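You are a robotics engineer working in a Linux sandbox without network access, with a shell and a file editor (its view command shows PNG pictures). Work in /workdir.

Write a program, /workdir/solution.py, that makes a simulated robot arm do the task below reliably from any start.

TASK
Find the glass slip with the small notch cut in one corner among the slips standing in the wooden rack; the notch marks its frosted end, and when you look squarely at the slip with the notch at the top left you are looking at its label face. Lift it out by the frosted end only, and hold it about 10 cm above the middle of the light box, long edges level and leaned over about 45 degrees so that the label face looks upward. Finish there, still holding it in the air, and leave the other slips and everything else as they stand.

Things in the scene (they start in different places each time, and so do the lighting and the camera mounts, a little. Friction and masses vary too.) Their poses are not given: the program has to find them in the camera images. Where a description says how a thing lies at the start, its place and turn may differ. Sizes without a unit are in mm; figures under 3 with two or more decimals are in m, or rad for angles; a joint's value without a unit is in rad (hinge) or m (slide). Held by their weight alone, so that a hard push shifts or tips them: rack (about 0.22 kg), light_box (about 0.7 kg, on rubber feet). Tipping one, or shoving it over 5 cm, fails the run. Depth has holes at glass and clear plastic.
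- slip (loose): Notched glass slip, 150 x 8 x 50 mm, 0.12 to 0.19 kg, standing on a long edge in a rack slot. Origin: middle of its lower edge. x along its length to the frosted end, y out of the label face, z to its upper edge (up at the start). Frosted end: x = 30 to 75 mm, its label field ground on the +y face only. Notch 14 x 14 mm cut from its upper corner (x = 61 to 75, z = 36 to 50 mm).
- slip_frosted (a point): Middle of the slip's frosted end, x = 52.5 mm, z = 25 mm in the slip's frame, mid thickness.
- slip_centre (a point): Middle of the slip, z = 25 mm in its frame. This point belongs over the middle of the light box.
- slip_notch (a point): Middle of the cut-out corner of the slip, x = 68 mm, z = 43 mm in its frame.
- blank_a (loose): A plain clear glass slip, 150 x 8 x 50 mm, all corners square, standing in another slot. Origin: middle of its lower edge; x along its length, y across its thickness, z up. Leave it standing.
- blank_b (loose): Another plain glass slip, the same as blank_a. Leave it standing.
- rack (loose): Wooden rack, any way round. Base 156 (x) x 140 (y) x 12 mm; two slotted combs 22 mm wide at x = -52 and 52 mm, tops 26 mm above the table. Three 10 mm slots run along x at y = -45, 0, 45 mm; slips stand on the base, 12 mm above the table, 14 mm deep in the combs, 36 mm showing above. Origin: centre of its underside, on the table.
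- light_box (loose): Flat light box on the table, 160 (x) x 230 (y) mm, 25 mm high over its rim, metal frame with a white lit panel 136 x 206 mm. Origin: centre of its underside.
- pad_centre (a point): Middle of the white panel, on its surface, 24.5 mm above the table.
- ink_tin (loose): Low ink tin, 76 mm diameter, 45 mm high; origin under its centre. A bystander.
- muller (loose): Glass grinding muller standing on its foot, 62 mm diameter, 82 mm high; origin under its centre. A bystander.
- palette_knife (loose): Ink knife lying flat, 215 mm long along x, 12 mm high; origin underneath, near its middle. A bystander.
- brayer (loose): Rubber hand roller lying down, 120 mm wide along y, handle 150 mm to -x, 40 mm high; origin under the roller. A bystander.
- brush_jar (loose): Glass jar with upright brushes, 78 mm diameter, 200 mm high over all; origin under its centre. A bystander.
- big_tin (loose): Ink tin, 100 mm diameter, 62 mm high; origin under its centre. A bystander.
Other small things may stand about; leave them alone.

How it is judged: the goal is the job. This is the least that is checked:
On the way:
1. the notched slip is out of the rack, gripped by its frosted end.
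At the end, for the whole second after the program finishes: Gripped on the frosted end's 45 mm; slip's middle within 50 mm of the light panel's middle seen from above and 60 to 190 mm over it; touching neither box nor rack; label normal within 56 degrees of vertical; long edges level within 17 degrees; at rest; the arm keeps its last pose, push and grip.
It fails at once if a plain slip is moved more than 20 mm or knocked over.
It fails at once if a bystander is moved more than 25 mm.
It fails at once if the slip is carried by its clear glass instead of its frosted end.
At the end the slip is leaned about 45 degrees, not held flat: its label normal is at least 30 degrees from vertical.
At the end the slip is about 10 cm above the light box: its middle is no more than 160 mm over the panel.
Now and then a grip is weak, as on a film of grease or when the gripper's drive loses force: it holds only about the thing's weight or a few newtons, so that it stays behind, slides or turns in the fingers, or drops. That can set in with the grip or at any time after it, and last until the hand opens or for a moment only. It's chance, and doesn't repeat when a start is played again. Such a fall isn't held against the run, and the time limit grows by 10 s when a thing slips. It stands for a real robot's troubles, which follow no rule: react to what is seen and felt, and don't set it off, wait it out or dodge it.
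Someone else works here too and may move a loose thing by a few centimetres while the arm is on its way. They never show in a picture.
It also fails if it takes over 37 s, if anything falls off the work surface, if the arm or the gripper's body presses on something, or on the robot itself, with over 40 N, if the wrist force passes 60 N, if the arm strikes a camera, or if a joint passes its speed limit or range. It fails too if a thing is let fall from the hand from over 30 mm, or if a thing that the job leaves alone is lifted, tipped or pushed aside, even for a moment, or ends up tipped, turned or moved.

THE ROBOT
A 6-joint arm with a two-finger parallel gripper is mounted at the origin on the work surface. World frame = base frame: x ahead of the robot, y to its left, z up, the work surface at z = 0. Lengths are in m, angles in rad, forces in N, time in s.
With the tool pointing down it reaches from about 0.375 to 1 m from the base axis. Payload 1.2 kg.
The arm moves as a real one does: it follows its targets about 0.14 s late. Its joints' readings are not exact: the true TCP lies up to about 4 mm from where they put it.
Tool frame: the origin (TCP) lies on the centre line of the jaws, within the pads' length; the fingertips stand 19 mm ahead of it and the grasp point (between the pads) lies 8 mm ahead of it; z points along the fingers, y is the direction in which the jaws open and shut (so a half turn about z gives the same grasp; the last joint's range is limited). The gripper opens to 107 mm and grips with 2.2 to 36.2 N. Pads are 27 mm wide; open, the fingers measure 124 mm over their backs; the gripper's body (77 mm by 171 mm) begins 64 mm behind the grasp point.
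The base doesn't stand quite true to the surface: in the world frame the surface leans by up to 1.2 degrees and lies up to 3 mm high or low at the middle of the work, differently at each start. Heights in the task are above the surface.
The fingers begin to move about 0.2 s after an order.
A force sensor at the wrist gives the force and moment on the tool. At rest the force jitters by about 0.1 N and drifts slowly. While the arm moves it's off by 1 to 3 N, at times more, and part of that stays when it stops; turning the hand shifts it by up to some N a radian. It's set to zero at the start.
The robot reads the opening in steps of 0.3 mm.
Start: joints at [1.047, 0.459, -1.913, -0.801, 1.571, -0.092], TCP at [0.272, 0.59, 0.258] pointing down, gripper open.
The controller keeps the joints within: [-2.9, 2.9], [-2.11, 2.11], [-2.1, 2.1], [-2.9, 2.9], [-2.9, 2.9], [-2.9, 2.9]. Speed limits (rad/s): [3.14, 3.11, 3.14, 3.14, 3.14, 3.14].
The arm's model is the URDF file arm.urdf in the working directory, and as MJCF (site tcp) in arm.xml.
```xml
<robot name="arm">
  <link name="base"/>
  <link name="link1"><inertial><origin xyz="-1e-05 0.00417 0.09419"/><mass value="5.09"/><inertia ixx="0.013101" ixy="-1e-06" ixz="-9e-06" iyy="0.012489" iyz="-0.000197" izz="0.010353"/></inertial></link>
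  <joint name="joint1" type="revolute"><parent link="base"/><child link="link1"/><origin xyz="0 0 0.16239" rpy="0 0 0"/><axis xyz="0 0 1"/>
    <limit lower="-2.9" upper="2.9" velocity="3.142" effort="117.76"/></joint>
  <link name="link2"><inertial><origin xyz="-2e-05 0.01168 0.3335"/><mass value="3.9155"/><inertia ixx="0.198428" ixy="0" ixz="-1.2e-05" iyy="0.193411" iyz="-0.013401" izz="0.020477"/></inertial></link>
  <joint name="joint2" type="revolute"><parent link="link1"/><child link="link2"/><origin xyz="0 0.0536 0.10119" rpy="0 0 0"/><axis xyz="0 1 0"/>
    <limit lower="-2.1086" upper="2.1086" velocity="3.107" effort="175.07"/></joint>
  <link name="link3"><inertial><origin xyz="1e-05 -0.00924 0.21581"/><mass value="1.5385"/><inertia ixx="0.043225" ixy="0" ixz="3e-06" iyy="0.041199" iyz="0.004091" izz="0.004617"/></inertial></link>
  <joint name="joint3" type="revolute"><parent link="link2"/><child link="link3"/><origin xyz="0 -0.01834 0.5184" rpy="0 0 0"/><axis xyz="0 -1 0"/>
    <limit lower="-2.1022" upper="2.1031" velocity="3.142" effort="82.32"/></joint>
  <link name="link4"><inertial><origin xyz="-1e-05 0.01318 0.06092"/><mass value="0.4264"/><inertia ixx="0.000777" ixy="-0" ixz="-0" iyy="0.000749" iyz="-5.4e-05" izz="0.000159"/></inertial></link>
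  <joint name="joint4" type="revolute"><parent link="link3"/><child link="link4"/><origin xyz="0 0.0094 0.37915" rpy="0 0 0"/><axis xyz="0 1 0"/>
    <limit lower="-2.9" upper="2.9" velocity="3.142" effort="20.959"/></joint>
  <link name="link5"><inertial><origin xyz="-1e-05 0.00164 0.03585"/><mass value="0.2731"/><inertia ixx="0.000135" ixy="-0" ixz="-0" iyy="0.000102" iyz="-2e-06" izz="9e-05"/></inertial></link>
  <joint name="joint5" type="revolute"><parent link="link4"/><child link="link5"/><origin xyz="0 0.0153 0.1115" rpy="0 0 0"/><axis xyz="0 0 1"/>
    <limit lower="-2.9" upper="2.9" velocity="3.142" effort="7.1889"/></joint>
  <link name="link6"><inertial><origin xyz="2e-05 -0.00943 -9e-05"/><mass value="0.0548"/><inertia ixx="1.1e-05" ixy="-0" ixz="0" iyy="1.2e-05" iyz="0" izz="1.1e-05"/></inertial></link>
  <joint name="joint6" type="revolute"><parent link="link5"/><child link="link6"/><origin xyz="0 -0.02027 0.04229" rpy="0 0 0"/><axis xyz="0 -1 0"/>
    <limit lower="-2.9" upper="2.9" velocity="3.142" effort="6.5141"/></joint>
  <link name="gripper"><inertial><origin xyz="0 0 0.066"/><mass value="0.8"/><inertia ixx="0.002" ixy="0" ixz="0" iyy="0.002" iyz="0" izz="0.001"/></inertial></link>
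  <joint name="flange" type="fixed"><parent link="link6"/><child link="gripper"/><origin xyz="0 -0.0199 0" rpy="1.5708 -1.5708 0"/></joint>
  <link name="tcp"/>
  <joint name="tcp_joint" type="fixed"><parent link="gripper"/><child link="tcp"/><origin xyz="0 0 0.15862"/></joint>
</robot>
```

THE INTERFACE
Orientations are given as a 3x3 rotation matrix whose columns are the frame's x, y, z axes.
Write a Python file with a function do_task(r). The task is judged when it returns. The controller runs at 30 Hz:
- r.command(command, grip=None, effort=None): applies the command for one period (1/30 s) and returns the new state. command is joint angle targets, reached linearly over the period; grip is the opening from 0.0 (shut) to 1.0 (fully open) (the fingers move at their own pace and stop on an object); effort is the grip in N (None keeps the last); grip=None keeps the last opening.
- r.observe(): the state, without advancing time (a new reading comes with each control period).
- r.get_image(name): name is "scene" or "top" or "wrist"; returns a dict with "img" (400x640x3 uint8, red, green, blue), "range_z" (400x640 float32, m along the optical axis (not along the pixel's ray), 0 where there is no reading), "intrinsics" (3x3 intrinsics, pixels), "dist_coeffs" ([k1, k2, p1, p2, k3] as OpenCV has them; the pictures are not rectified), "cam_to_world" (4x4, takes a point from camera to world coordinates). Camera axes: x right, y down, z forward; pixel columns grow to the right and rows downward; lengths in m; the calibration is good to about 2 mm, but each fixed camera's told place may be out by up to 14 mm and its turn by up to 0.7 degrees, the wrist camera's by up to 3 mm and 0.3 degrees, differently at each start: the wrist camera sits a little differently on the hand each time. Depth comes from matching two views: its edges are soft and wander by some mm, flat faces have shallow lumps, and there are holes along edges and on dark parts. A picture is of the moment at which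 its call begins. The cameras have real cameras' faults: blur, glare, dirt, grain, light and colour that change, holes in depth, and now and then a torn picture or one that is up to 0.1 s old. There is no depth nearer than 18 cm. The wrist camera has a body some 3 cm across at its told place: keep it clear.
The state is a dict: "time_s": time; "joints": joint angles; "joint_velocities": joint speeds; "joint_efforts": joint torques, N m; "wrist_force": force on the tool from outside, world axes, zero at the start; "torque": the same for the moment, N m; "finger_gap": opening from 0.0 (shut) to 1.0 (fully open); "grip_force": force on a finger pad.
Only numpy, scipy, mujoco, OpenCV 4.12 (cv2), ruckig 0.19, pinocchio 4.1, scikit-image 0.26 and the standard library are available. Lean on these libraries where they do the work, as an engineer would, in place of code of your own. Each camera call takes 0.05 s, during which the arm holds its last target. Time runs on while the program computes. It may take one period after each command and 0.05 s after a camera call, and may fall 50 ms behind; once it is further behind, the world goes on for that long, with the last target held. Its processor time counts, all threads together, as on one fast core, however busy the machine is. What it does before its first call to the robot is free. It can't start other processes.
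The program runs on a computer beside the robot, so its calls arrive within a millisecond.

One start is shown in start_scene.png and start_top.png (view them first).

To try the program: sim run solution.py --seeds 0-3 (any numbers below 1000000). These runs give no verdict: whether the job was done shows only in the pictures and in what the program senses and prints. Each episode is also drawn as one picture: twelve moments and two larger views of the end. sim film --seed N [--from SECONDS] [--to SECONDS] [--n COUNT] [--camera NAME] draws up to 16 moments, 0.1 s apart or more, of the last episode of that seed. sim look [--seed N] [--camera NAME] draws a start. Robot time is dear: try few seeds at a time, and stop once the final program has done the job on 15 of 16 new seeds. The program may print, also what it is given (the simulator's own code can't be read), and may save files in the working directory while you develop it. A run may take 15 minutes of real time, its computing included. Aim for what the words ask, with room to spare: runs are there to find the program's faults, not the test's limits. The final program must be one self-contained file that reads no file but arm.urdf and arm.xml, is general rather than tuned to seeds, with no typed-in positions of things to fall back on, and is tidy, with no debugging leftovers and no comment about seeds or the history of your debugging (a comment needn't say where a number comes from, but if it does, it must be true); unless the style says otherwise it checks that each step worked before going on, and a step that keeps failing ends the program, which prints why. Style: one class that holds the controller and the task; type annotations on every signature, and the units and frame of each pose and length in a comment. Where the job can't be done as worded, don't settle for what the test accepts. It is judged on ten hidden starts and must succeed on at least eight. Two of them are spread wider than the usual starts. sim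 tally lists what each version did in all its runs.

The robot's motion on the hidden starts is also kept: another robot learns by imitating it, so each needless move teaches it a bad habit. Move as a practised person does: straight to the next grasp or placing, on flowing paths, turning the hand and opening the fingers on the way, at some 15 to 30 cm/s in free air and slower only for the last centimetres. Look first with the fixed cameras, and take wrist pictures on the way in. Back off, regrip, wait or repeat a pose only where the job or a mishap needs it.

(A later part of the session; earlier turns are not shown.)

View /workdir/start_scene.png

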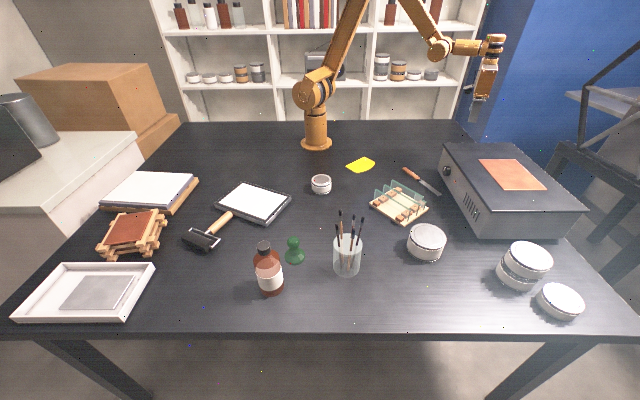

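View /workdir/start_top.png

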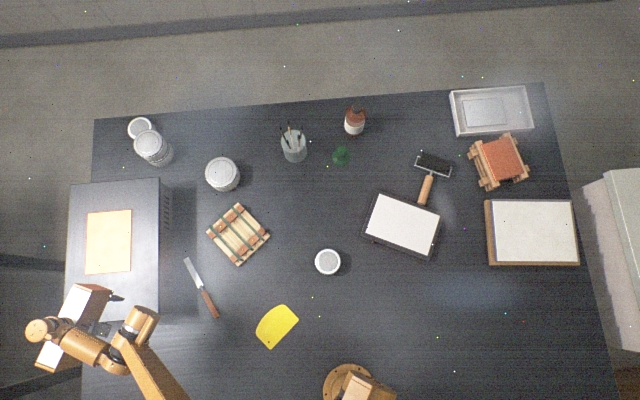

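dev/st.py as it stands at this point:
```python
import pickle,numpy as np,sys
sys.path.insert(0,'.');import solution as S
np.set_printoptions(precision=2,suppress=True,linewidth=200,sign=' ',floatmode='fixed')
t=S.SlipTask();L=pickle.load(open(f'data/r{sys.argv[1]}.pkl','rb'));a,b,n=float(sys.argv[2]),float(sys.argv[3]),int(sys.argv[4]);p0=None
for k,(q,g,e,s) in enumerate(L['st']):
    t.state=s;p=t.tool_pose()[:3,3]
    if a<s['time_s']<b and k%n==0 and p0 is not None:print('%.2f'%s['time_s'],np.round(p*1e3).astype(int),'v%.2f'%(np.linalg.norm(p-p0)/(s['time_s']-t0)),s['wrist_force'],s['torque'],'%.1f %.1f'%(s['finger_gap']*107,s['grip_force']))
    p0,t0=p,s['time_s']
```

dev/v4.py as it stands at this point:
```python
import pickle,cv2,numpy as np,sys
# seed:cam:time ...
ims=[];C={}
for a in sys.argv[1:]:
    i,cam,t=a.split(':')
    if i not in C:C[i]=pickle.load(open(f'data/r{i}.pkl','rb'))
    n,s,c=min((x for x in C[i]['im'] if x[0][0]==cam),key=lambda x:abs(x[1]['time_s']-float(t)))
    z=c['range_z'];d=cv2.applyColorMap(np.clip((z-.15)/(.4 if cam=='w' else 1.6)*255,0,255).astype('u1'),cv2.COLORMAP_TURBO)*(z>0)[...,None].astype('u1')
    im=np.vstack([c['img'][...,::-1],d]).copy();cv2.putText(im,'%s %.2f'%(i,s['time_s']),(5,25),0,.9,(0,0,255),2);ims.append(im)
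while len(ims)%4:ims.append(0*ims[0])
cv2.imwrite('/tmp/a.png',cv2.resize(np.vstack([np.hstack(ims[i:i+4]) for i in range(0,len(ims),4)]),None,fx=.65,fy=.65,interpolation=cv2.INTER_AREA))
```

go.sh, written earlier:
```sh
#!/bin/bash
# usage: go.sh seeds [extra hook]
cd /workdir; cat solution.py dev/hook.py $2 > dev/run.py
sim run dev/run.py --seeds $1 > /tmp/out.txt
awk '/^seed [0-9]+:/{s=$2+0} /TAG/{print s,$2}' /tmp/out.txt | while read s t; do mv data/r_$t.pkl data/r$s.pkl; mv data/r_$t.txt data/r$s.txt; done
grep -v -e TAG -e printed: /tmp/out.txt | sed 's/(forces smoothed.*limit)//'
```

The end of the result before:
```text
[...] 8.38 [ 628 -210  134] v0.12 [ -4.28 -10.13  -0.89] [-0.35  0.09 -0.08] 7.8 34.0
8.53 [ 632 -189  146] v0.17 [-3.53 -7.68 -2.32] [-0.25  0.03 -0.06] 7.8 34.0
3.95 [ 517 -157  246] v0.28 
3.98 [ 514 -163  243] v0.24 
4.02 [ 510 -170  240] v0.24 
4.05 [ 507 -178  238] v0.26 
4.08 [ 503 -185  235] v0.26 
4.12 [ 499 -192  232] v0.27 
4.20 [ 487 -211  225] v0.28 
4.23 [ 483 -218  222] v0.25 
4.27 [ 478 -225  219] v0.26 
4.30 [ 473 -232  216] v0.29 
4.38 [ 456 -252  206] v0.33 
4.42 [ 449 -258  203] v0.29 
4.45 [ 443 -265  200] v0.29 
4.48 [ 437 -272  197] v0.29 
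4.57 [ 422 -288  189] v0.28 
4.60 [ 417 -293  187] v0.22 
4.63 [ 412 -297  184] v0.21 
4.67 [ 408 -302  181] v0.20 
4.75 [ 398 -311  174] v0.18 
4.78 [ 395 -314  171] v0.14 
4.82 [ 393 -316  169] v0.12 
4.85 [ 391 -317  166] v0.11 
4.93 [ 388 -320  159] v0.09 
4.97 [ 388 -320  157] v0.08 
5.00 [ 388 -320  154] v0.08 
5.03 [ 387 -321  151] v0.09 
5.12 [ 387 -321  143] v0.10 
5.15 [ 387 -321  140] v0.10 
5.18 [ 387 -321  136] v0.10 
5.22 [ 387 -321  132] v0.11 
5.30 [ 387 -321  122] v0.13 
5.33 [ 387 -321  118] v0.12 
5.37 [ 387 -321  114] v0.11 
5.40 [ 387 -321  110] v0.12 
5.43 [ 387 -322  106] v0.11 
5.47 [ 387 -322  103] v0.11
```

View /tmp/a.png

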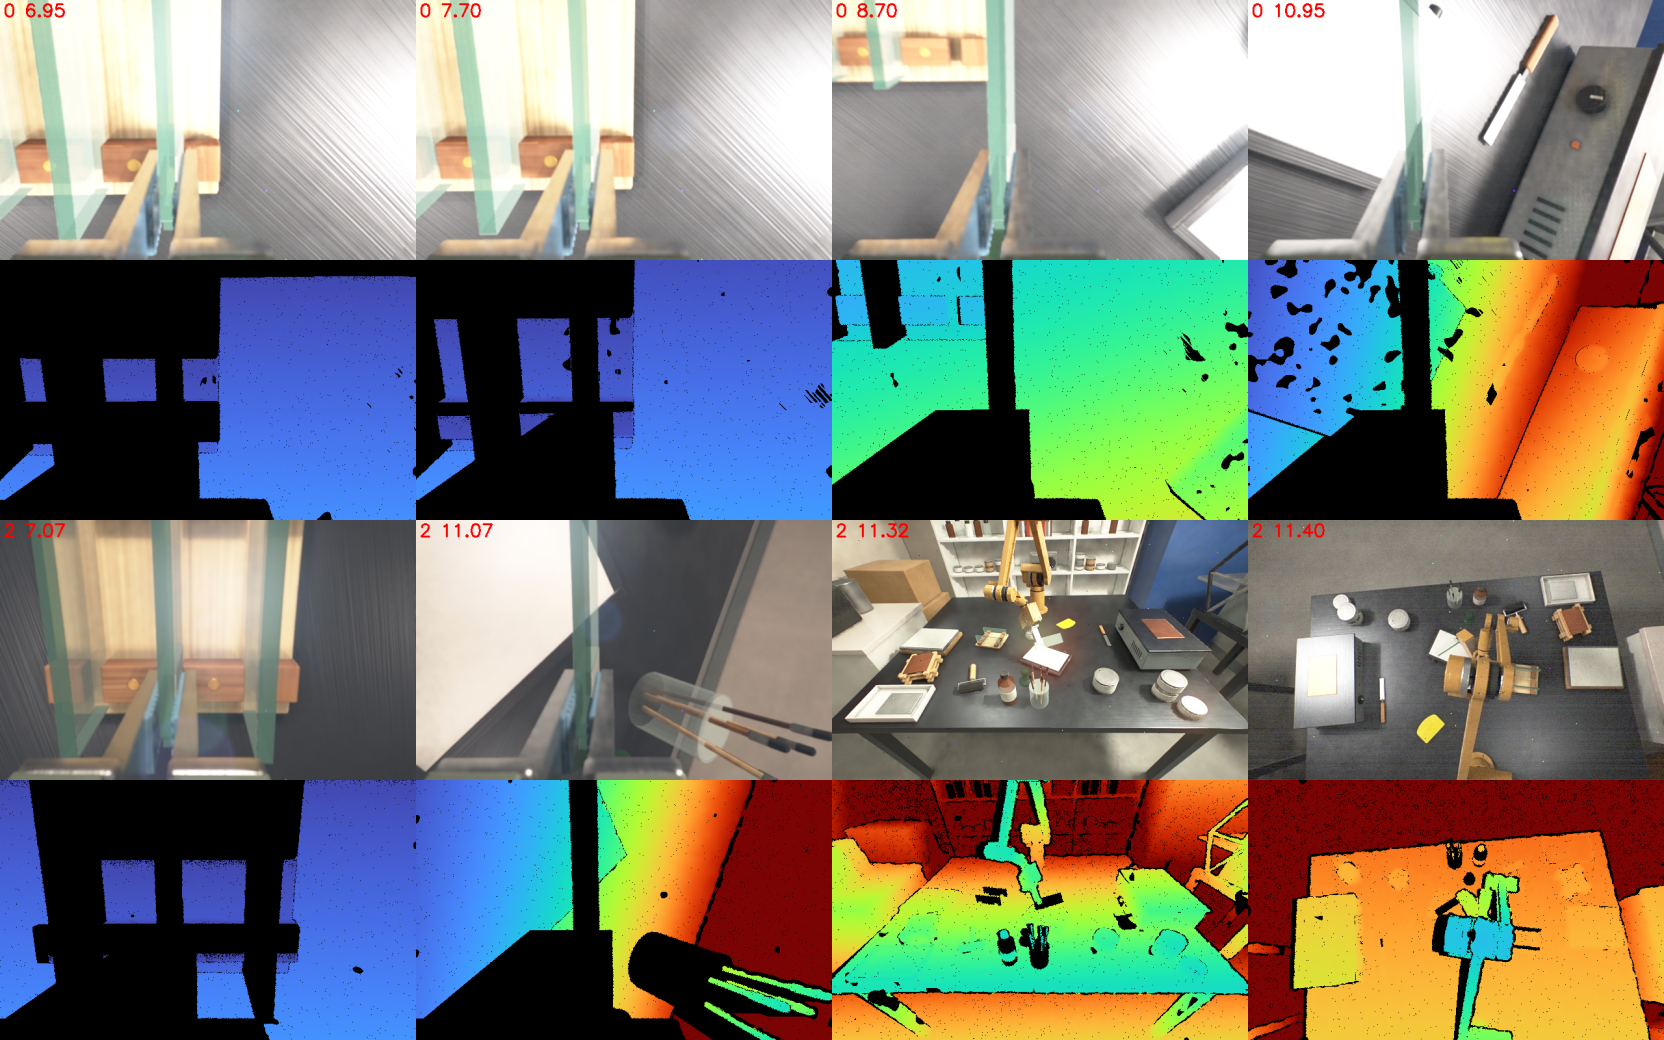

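```bash
cd /workdir; dev/go.sh 4-15 | grep -v drawn; for i in $(seq 4 15); do echo "== $i"; grep -e scene -e style data/r$i.txt; grep wrist data/r$i.txt | sed -n '1p;$p'; done
```

```text
seed 4: ran (12.3 s, 0.07 s of it while the program computed)
  peaks : {'wrist_N': 2.77, 'joint_speed': 0.6}
seed 5: ran (13.97 s, 0.09 s of it while the program computed)
  peaks : {'wrist_N': 4.73, 'joint_speed': 0.35}
seed 6: ran (12.7 s, 0.05 s of it while the program computed)
  peaks : {'wrist_N': 3.15, 'joint_speed': 0.62}
seed 7: ran (11.72 s, 0.05 s of it while the program computed)
  peaks : {'wrist_N': 3.16, 'joint_speed': 0.67}
seed 8: ran (12.88 s)
  peaks : {'wrist_N': 5.43, 'joint_speed': 0.57}; upsets: ['light_box was moved 16 mm at 10.0 s']
seed 9: ran (11.32 s, 0.06 s of it while the program computed)
  peaks : {'wrist_N': 3.33, 'joint_speed': 0.66}; upsets: ['light_box was moved 22 mm at 8.2 s']
seed 10: stopped at 6.35 s: the program stopped with an error, or used up its computing time (6.35 s)
  peaks : {'wrist_N': 2.94, 'joint_speed': 0.67}
    Traceback (most recent call last):
      File "/workdir/dev/run.py", line 737, in do_task
        try:_do(L)
            ~~~^^^
      File "/workdir/dev/run.py", line 712, in do_task
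        SlipTask().run(r)
        ~~~~~~~~~~~~~~^^^
      File "/workdir/dev/run.py", line 701, in run
        end = self.launch(self.plan_carry()[0])
                          ~~~~~~~~~~~~~~~^^
      File "/workdir/dev/run.py", line 644, in plan_carry
        path = self.follow(start, strokes, np.linspace(0.7 * lifting, 0.55 * lifting + swing, 24))
      File "/workdir/dev/run.py", line 250, in follow
        law = self.time_law(round(duration, 1))
      File "/workdir/dev/run.py", line 243, in time_law
        ruckig.Ruckig(1).calculate(order, path)
        ~~~~~~~~~~~~~~~~~~~~~~~~~~^^^^^^^^^^^^^
    ruckig.RuckigError: 
    [ruckig] error in step 1, dof: 0 input: 
    inp.current_position = [0]
    inp.current_velocity = [0]
    inp.current_acceleration = [0]
    inp.target_position = [1]
    inp.target_velocity = [0]
    inp.target_acceleration = [0]
    inp.max_velocity = [2.222222222222222]
    inp.max_acceleration = [9.876543209876543]
    inp.max_jerk = [43.8957475994513]
    inp.max_position = [inf]
    inp.min_position = [-inf]
    
seed 11: ran (12.91 s, 0.12 s of it while the program computed)
  peaks : {'wrist_N': 17.62, 'joint_speed': 0.64}
seed 12: ran (12.53 s)
  peaks : {'wrist_N': 3.27, 'joint_speed': 0.57}
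seed 13: stopped at 5.38 s: the arm or the gripper's body pressed on something with over 40 N (gripper body/arm wrist3 on rack_c4) (5.38 s)
  peaks : {'wrist_N': 36.31, 'joint_speed': 0.61}
seed 14: ran (11.9 s)
  peaks : {'wrist_N': 2.75, 'joint_speed': 0.69}
seed 15: ran (7.58 s)
  peaks : {'wrist_N': 0.72, 'joint_speed': 0.16}
    Stopped: the notch is not made out.
12 run
== 4
0.35 read_rack scene True [ -1.  -9.   0.  -8. -11. -10.]  yaw 2.398 z 0.257
0.35 choose_style [1. 0. 0.] r 0.573
3.90 read_rack wrist True [-21. -29.   0. -28. -31. -30.] [ 541.1 -217.7   45.8] yaw 2.403 z 0.230
4.82 read_rack wrist True [-119.  -98.    0. -110. -116.  -99.] [ 541.6 -218.5   40.7] yaw 2.406 z 0.143
== 5
0.35 read_rack scene True [-18. -17. -19. -18.   0. -17.]  yaw 1.790 z 0.257
0.35 choose_style [0.    0.    0.175] r 0.631
3.93 read_rack wrist True [-18. -17. -19. -18.   0. -17.] [ 551.7 -303.8   31.2] yaw 1.780 z 0.218
5.22 read_rack wrist True [ -77.  -89.  -59. -100.    0. -109.] [ 554.2 -300.5   32.1] yaw 1.787 z 0.132
== 6
0.40 read_rack scene True [-7. -1. -7.  0. -2. -4.]  yaw 1.202 z 0.257
0.40 choose_style [1. 0. 0.] r 0.493
4.12 read_rack wrist True [-24. -21. -10.   0.  -4. -24.] [ 455.3 -184.5   42.3] yaw 1.190 z 0.206
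5.03 read_rack wrist True [ -71. -104.  -54.    0.  -53.  -97.] [ 455.5 -184.9   42.3] yaw 1.190 z 0.140
== 7
0.40 read_rack scene True [-14. -10.   0. -13. -13. -13.]  yaw 1.425 z 0.257
0.40 choose_style [1. 0. 0.] r 0.535
3.02 read_rack wrist True [-14. -23.   0. -20. -13. -13.] [ 506.1 -132.    31.5] yaw 1.382 z 0.299
4.55 read_rack wrist True [-111. -129.    0.  -96.  -90. -118.] [ 516.5 -129.9   37.9] yaw 1.413 z 0.136
== 8
0.35 read_rack scene True [ -2. -12.   0. -12. -11.  -8.]  yaw 1.951 z 0.257
0.35 choose_style [0.    0.    0.349] r 0.611
3.50 read_rack wrist True [ -2. -27.   0. -14. -11.  -8.] [ 584.3 -159.6   38. ] yaw 1.941 z 0.226
4.97 read_rack wrist True [ -62. -159.    0. -168.  -91. -167.] [ 587.5 -159.9   38.9] yaw 1.944 z 0.140
== 9
0.35 read_rack scene True [-3. -2. -0. -3.  0. -3.]  yaw 2.980 z 0.257
0.35 choose_style [ 1.     0.    -0.087] r 0.581
2.93 read_rack wrist True [-23. -22.   0. -23. -20. -22.] [561.4 143.1  39.3] yaw 2.982 z 0.260
3.85 read_rack wrist True [-123.  -64.    0.  -59. -118.  -63.] [561.9 143.8  35.1] yaw 2.982 z 0.139
== 10
0.35 read_rack scene True [-8.  0. -5. -1. -5. -8.]  yaw 1.119 z 0.257
0.35 choose_style [1. 0. 0.] r 0.506
3.67 read_rack wrist True [-14.   0. -12. -21. -13. -28.] [ 494.6 -103.8   41.3] yaw 1.123 z 0.209
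4.40 read_rack wrist True [ -56.    0.  -54.  -93.  -62. -107.] [ 494.9 -103.3   41. ] yaw 1.123 z 0.139
== 11
0.40 read_rack scene True [-13. -13. -12. -13.   0. -14.]  yaw 0.188 z 0.257
0.40 choose_style [1. 0. 0.] r 0.501
0.88 read_rack wrist False [-13. -13. -12. -13.   0. -14.]  yaw 0.188 z 0.258
3.92 read_rack wrist True [-133.  -71. -129.  -70.    0.  -76.] [370.4 350.6  23.9] yaw 0.174 z 0.130
== 12
0.35 read_rack scene True [  0. -20. -19. -18. -19. -18.]  yaw 1.124 z 0.257
0.35 choose_style [1. 0. 0.] r 0.615
3.40 read_rack wrist False [  0. -20. -19. -18. -19. -18.]  yaw 1.124 z 0.288
5.12 read_rack wrist True [   0. -116.  -96.  -94.  -91. -127.] [ 554.  -275.    44.7] yaw 1.119 z 0.143
== 13
0.35 read_rack scene True [-12. -14.   0.  -6. -13. -13.]  yaw 1.637 z 0.257
0.35 choose_style [0.    0.    0.349] r 0.641
3.45 choose_style [0.    0.    0.524] r 0.587
4.13 choose_style [1.    0.    0.175] r 0.611
3.20 read_rack wrist False [-12. -14.   0.  -6. -13. -13.]  yaw 1.637 z 0.275
4.68 read_rack wrist True [-27. -61.  -4.   0. -28. -61.] [610.8 -14.3  40.3] yaw 1.633 z 0.132
== 14
0.35 read_rack scene True [-15. -18. -16. -16. -18.   0.]  yaw 1.176 z 0.257
0.35 choose_style [ 1.     0.    -0.087] r 0.612
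4.00 read_rack wrist True [-33. -38. -34. -36. -37.   0.] [ 599.6 -130.6   40.4] yaw 1.162 z 0.198
4.73 read_rack wrist True [ -98. -112. -104. -111. -105.    0.] [ 599.8 -130.5   40.3] yaw 1.161 z 0.138
== 15
0.35 read_rack scene True [ -6.   0.  -1.  -9. -11. -10.]  yaw 1.915 z 0.257
0.35 choose_style [ 0.     0.    -0.524] r 0.589
```

```bash
cd /workdir; cat data/r11.txt data/r13.txt; python dev/st.py 11 4.3 6.6 3; python dev/v4.py 13:w:3.3 13:w:3.7 13:w:3.9 13:w:4.1 11:w:3.4 11:w:3.8 11:w:5.6 11:w:13; cp /tmp/a.png /tmp/b.png; python dev/v4.py 4:w:20 5:w:20 6:w:20 7:w:20 8:w:20 9:w:20 12:w:20 14:w:20
```

View /tmp/b.png

View /tmp/a.png

```text
0.33 read_rack top True [-3. -3. -2. -3.  0. -4.]  yaw 0.188 z 0.257
0.40 read_rack scene True [-13. -13. -12. -13.   0. -14.]  yaw 0.188 z 0.257
0.40 survey box [ 0.54  -0.268  2.518]
0.40 choose_style [1. 0. 0.] r 0.501
0.88 read_rack wrist False [-13. -13. -12. -13.   0. -14.]  yaw 0.188 z 0.258
3.00 read_rack wrist True [-33. -33. -32. -33.   0. -34.] [371.1 350.3  34.1] yaw 0.174 z 0.260
3.18 read_rack wrist True [-53. -39. -52. -38.   0. -39.] [371.2 350.4  33.8] yaw 0.175 z 0.230
3.37 read_rack wrist True [-73. -42. -72. -43.   0. -51.] [372.6 344.4  25. ] yaw 0.167 z 0.204
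3.55 read_rack wrist True [-93. -48. -92. -48.   0. -59.] [374.5 346.7  24.5] yaw 0.168 z 0.178
3.73 read_rack wrist True [-113.  -65. -109.  -67.    0.  -75.] [370.1 351.2  33.5] yaw 0.175 z 0.154
3.92 read_rack wrist True [-133.  -71. -129.  -70.    0.  -76.] [370.4 350.6  23.9] yaw 0.174 z 0.130
4.98 reach_into_rack None
5.62 pinch None gap 7.8 F 44.8
0.28 read_rack top True [-3. -5. -1.  0. -4. -4.]  yaw 1.637 z 0.257
0.35 read_rack scene True [-12. -14.   0.  -6. -13. -13.]  yaw 1.637 z 0.257
0.35 survey box [0.528 0.248 0.   ]
0.35 choose_style [0.    0.    0.349] r 0.641
3.20 read_rack wrist False [-12. -14.   0.  -6. -13. -13.]  yaw 1.637 z 0.275
3.45 read_rack wrist True [-12. -14.   0. -14. -13. -13.] [ 574.3 -118.4   38.4] yaw 1.669 z 0.257
3.45 choose_style [0.    0.    0.524] r 0.587
3.63 read_rack wrist False [-12. -14.   0. -14. -13. -13.] [ 574.3 -118.4   38.4] yaw 1.669 z 0.232
3.88 read_rack wrist False [-12. -14.   0. -14. -13. -13.] [ 574.3 -118.4   38.4] yaw 1.669 z 0.213
4.13 read_rack wrist True [-18. -20.  -3.   0. -19. -19.] [610.5 -12.8  40.4] yaw 1.634 z 0.186
4.13 choose_style [1.    0.    0.175] r 0.611
4.32 read_rack wrist True [-38. -40. -20.   0. -39. -39.] [605.6 -14.1  37.9] yaw 1.632 z 0.166
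4.50 read_rack wrist True [-31. -44.  -5.   0. -30. -44.] [610.8 -14.4  40.6] yaw 1.632 z 0.153
4.68 read_rack wrist True [-27. -61.  -4.   0. -28. -61.] [610.8 -14.3  40.3] yaw 1.633 z 0.132
4.38 [ 370  350   71] v0.06 [-0.58  0.88  0.38] [ 0.01 -0.02  0.01] 34.0 0.0
4.48 [ 370  351   64] v0.07 [-0.73  1.22  0.79] [-0.01 -0.02 -0.01] 34.0 0.0
4.58 [ 370  351   56] v0.08 [-1.49  0.99 -0.10] [-0.01 -0.01  0.01] 34.0 0.0
4.68 [ 370  351   47] v0.08 [-1.04  0.78 -0.25] [ 0.02 -0.02  0.01] 34.0 0.0
4.78 [ 370  351   41] v0.06 [-1.21  1.03 -0.24] [-0.01 -0.01  0.01] 34.0 0.0
4.88 [ 370  351   37] v0.01 [  1.66   1.03  16.87] [ 0.38 -0.48 -0.03] 34.0 8.0
4.98 [ 370  351   37] v0.00 [-1.34 -0.85 13.89] [-0.03  0.05  0.03] 34.0 6.9
5.08 [ 370  351   37] v0.00 [-1.74 -1.29 14.78] [-0.10  0.18  0.02] 34.0 7.2
5.18 [ 370  351   37] v0.00 [-1.92 -1.22 14.84] [-0.11  0.18  0.02] 34.0 7.3
5.28 [ 370  352   37] v0.00 [-2.06  5.49 16.80] [ 1.00  0.18  0.02] 21.0 8.3
5.38 [ 370  352   37] v0.00 [-2.49  4.26 16.32] [ 0.72  0.24  0.01] 7.8 44.8
5.48 [ 370  352   37] v0.00 [-2.55  4.45 16.27] [ 0.75  0.23 -0.00] 7.8 44.8
5.58 [ 370  352   37] v0.00 [-2.65  4.34 16.35] [ 0.74  0.24  0.02] 7.8 44.8
5.73 [ 370  352   37] v0.00 [-2.65  4.39 16.21] [ 0.74  0.23  0.02] 7.8 44.8
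5.98 [ 370  352   37] v0.00 [-2.66  4.48 16.30] [ 0.74  0.25  0.01] 7.8 44.8
6.08 [ 370  352   37] v0.00 [-2.60  4.30 16.34] [ 0.75  0.25 -0.00] 7.8 44.8
6.23 [ 370  352   38] v0.01 [-1.08  0.31 -1.47] [-0.03  0.07  0.01] 7.8 34.0
6.33 [ 370  351   41] v0.06 [-0.87  0.70 -2.85] [ 0.19  0.13  0.09] 7.8 34.0
6.48 [ 370  351   56] v0.11 [-2.18  1.39 -1.76] [-0.02  0.06  0.01] 7.8 34.0
6.58 [ 370  351   68] v0.12 [-1.32  1.30 -1.35] [-0.01  0.06 -0.00] 7.8 34.0
```

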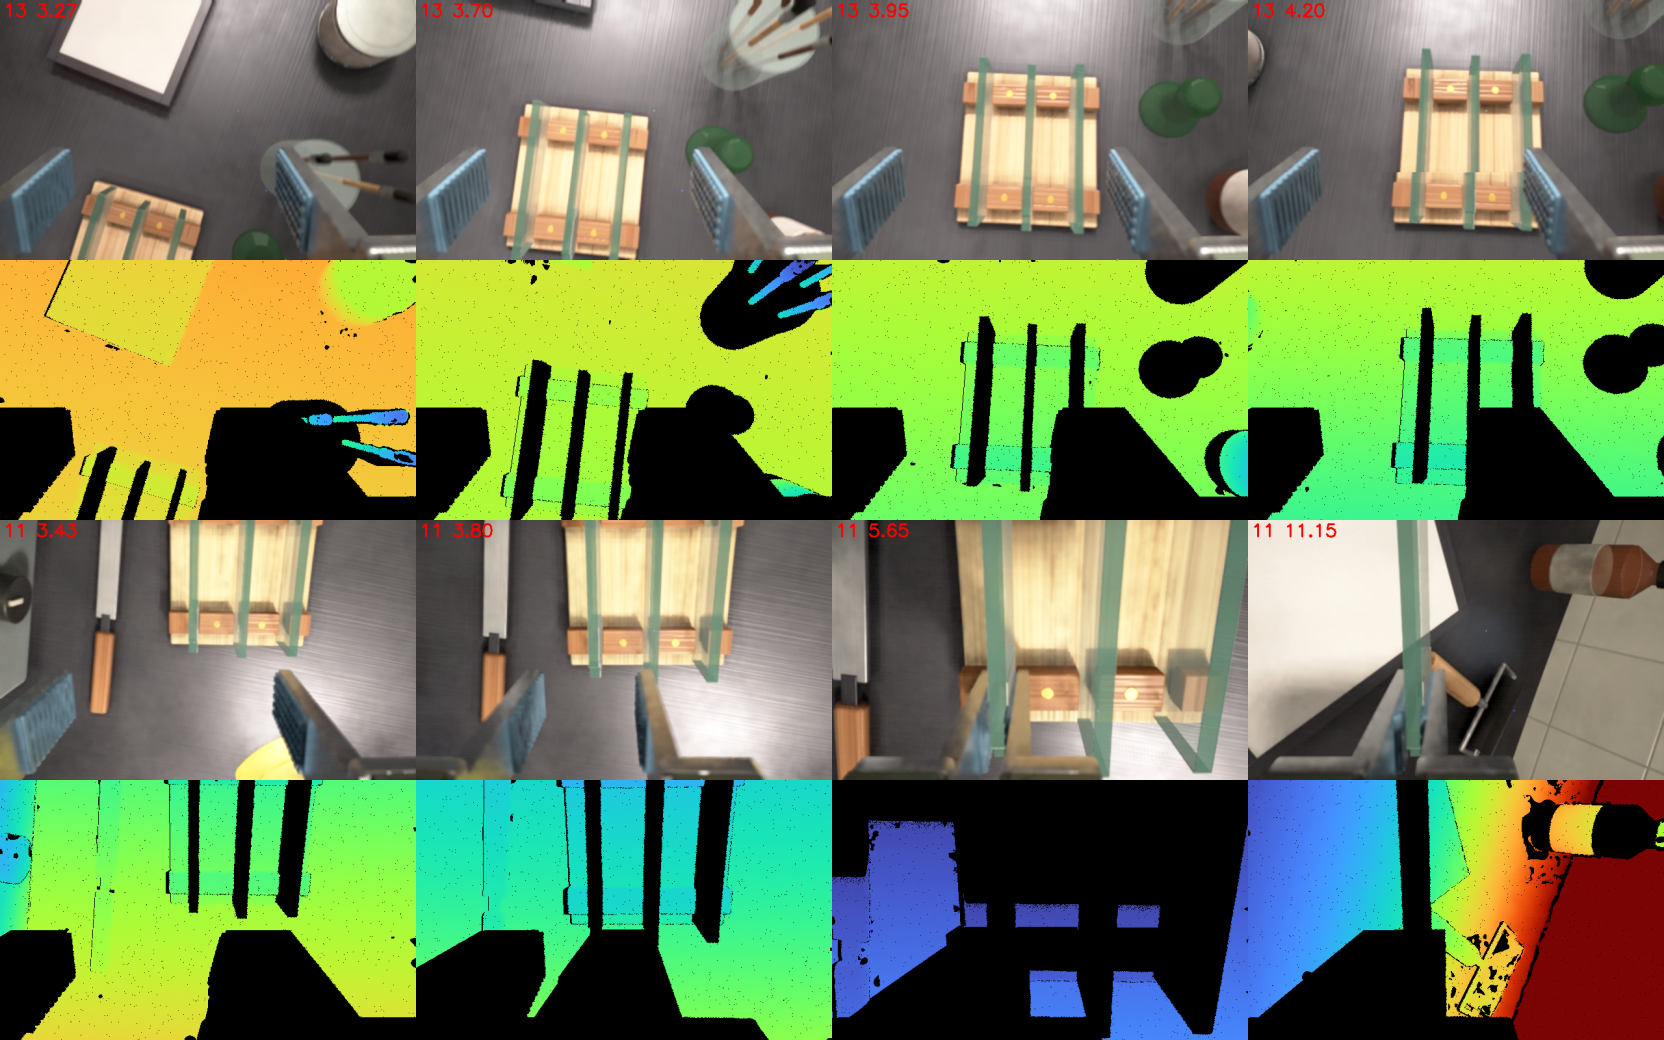

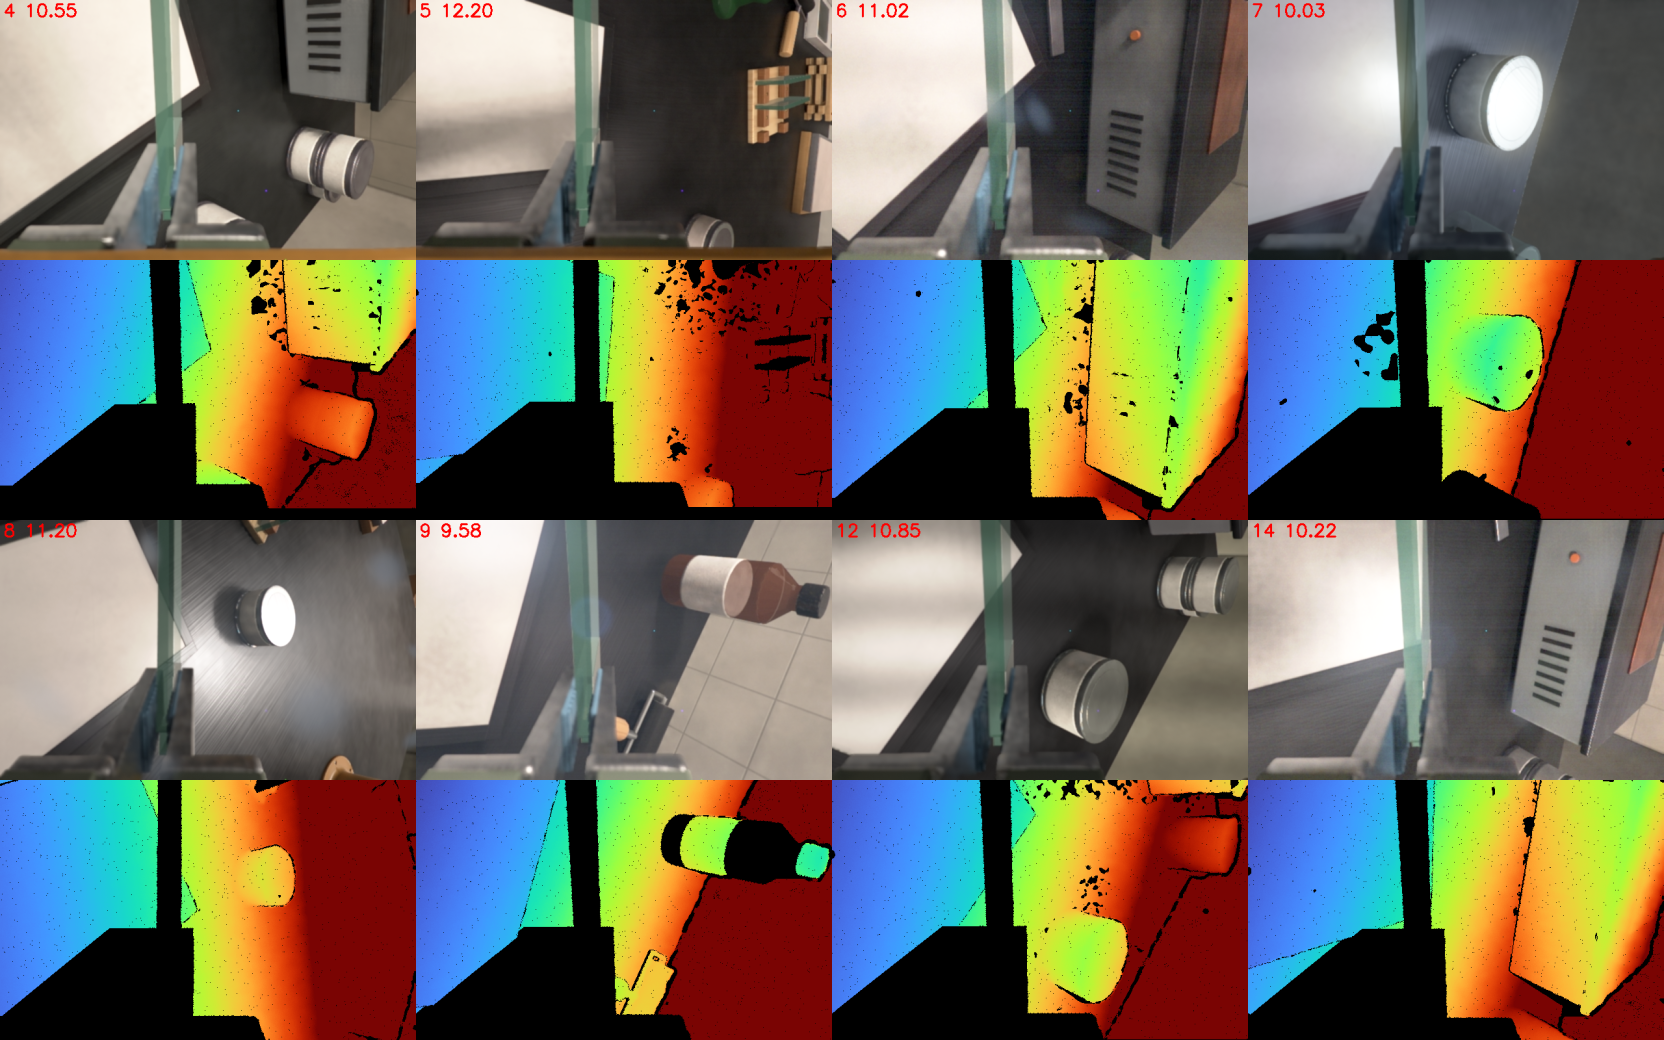

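```bash
cd /workdir; python - <<'E'
import pickle,numpy as np,solution as S
np.set_printoptions(precision=1,suppress=True,linewidth=200)
t=S.SlipTask()
for n,s,c in pickle.load(open('data/r11.pkl','rb'))['im'][:11]:
    if n=='wrist':t.state=s;print('%.2f'%s['time_s'],(np.linalg.inv(t.tool_pose())@c['cam_to_world'])[:3,3]*1e3,list(c))
E
python dev/v4.py 13:w:4.2 13:w:4.38 13:w:4.55 13:w:3.5; grep -n "def \|# ---" solution.py | sed -n '20,80p'
```

View /tmp/a.png

```text
0.00 [  72.3   16.3 -138.4] ['img', 'range_z', 'intrinsics', 'dist_coeffs', 'cam_to_world']
0.77 [  72.3   16.3 -138.4] ['img', 'range_z', 'intrinsics', 'dist_coeffs', 'cam_to_world']
2.82 [  72.3   16.3 -138.4] ['img', 'range_z', 'intrinsics', 'dist_coeffs', 'cam_to_world']
3.07 [  72.3   16.3 -138.4] ['img', 'range_z', 'intrinsics', 'dist_coeffs', 'cam_to_world']
3.25 [  70.6   10.2 -147.3] ['img', 'range_z', 'intrinsics', 'dist_coeffs', 'cam_to_world']
3.43 [  69.3   11.9 -147.5] ['img', 'range_z', 'intrinsics', 'dist_coeffs', 'cam_to_world']
3.62 [  72.3   16.3 -138.4] ['img', 'range_z', 'intrinsics', 'dist_coeffs', 'cam_to_world']
3.80 [  72.2   15.7 -147.9] ['img', 'range_z', 'intrinsics', 'dist_coeffs', 'cam_to_world']
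5.65 [  72.3   16.3 -138.4] ['img', 'range_z', 'intrinsics', 'dist_coeffs', 'cam_to_world']
255:    def goal(self) -> Array:
259:    def launch(self, strokes: list[Stroke]) -> float:
264:    def duration(self, change: Array, speed: float) -> float:
271:    def steer(self, stance: Array, speed: float = CARRY_SPEED, until: float = 0.0) -> float:
276:    def halt(self) -> None:
282:    def tick(self, lead: float = 0.0) -> None:
292:    def run_until(self, clock: float) -> None:
297:    def gap(self) -> float:
301:    # ---------------------------------------------------------------- pictures
303:    def look(self, name: str) -> View:
310:    def prepare(self, name: str, picture: dict[str, Any]) -> View:
338:    def find_surface(self, points: Array, close: bool) -> Array:
351:    def project(self, view: View, points: Array) -> Array:
357:    def sample(image: Array, pixels: Array) -> Array:
363:    def visible(self, view: View, points: Array) -> Array:
381:    def fit(self, view: View, place: Callable[[Array], Array], weights: Array, start: Array,
391:        def misses(x: Array) -> Array:
394:        def residuals(x: Array) -> Array:
398:        def jacobian(x: Array) -> Array:
407:    def search(self, view: View, image: Array, boxes: Array, centre: Array, reach: float,
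433:    def outline(self, view: View, pose: Array, points: Array, pieces: Array,
444:    # -------------------------------------------------------------- perception
446:    def calibrate_wrist(self) -> None:
457:        def place(shift: Array) -> Array:
467:    def fit_rack(self, view: View, rack: Array, corner: int) -> tuple[Array, float, float]:
484:        def place(x: Array) -> Array:
494:    def read_rack(self, view: View) -> bool:
525:    def seated(self, fit: Array, corner: int) -> Array:
531:    def slip_in_rack(self) -> Array:
542:    def find_box(self, view: View, centre: Array, reach: float, yaws: Array,
549:    def map_heights(self, views: list[View]) -> None:
564:    def survey(self) -> None:
580:    # ---------------------------------------------------------------- planning
582:    def grasp_stance(self, slip: Array, style: Array) -> Array:
591:    def choose_style(self, slip: Array, room: float) -> Array:
604:    def plan_travel(self, target: Array) -> list[Stroke]:
621:    def show_stances(self, yaws: Array) -> Array:
628:    def plan_carry(self) -> tuple[list[Stroke], float]:
649:    # ------------------------------------------------------------------- steps
651:    def sure(self) -> bool:
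655:    def rack_in_sight(self) -> bool:
661:    def reach_into_rack(self) -> None:
688:    def pinch(self) -> None:
692:    def run(self, robot: Any) -> None:
708:def do_task(r: Any) -> None:
```

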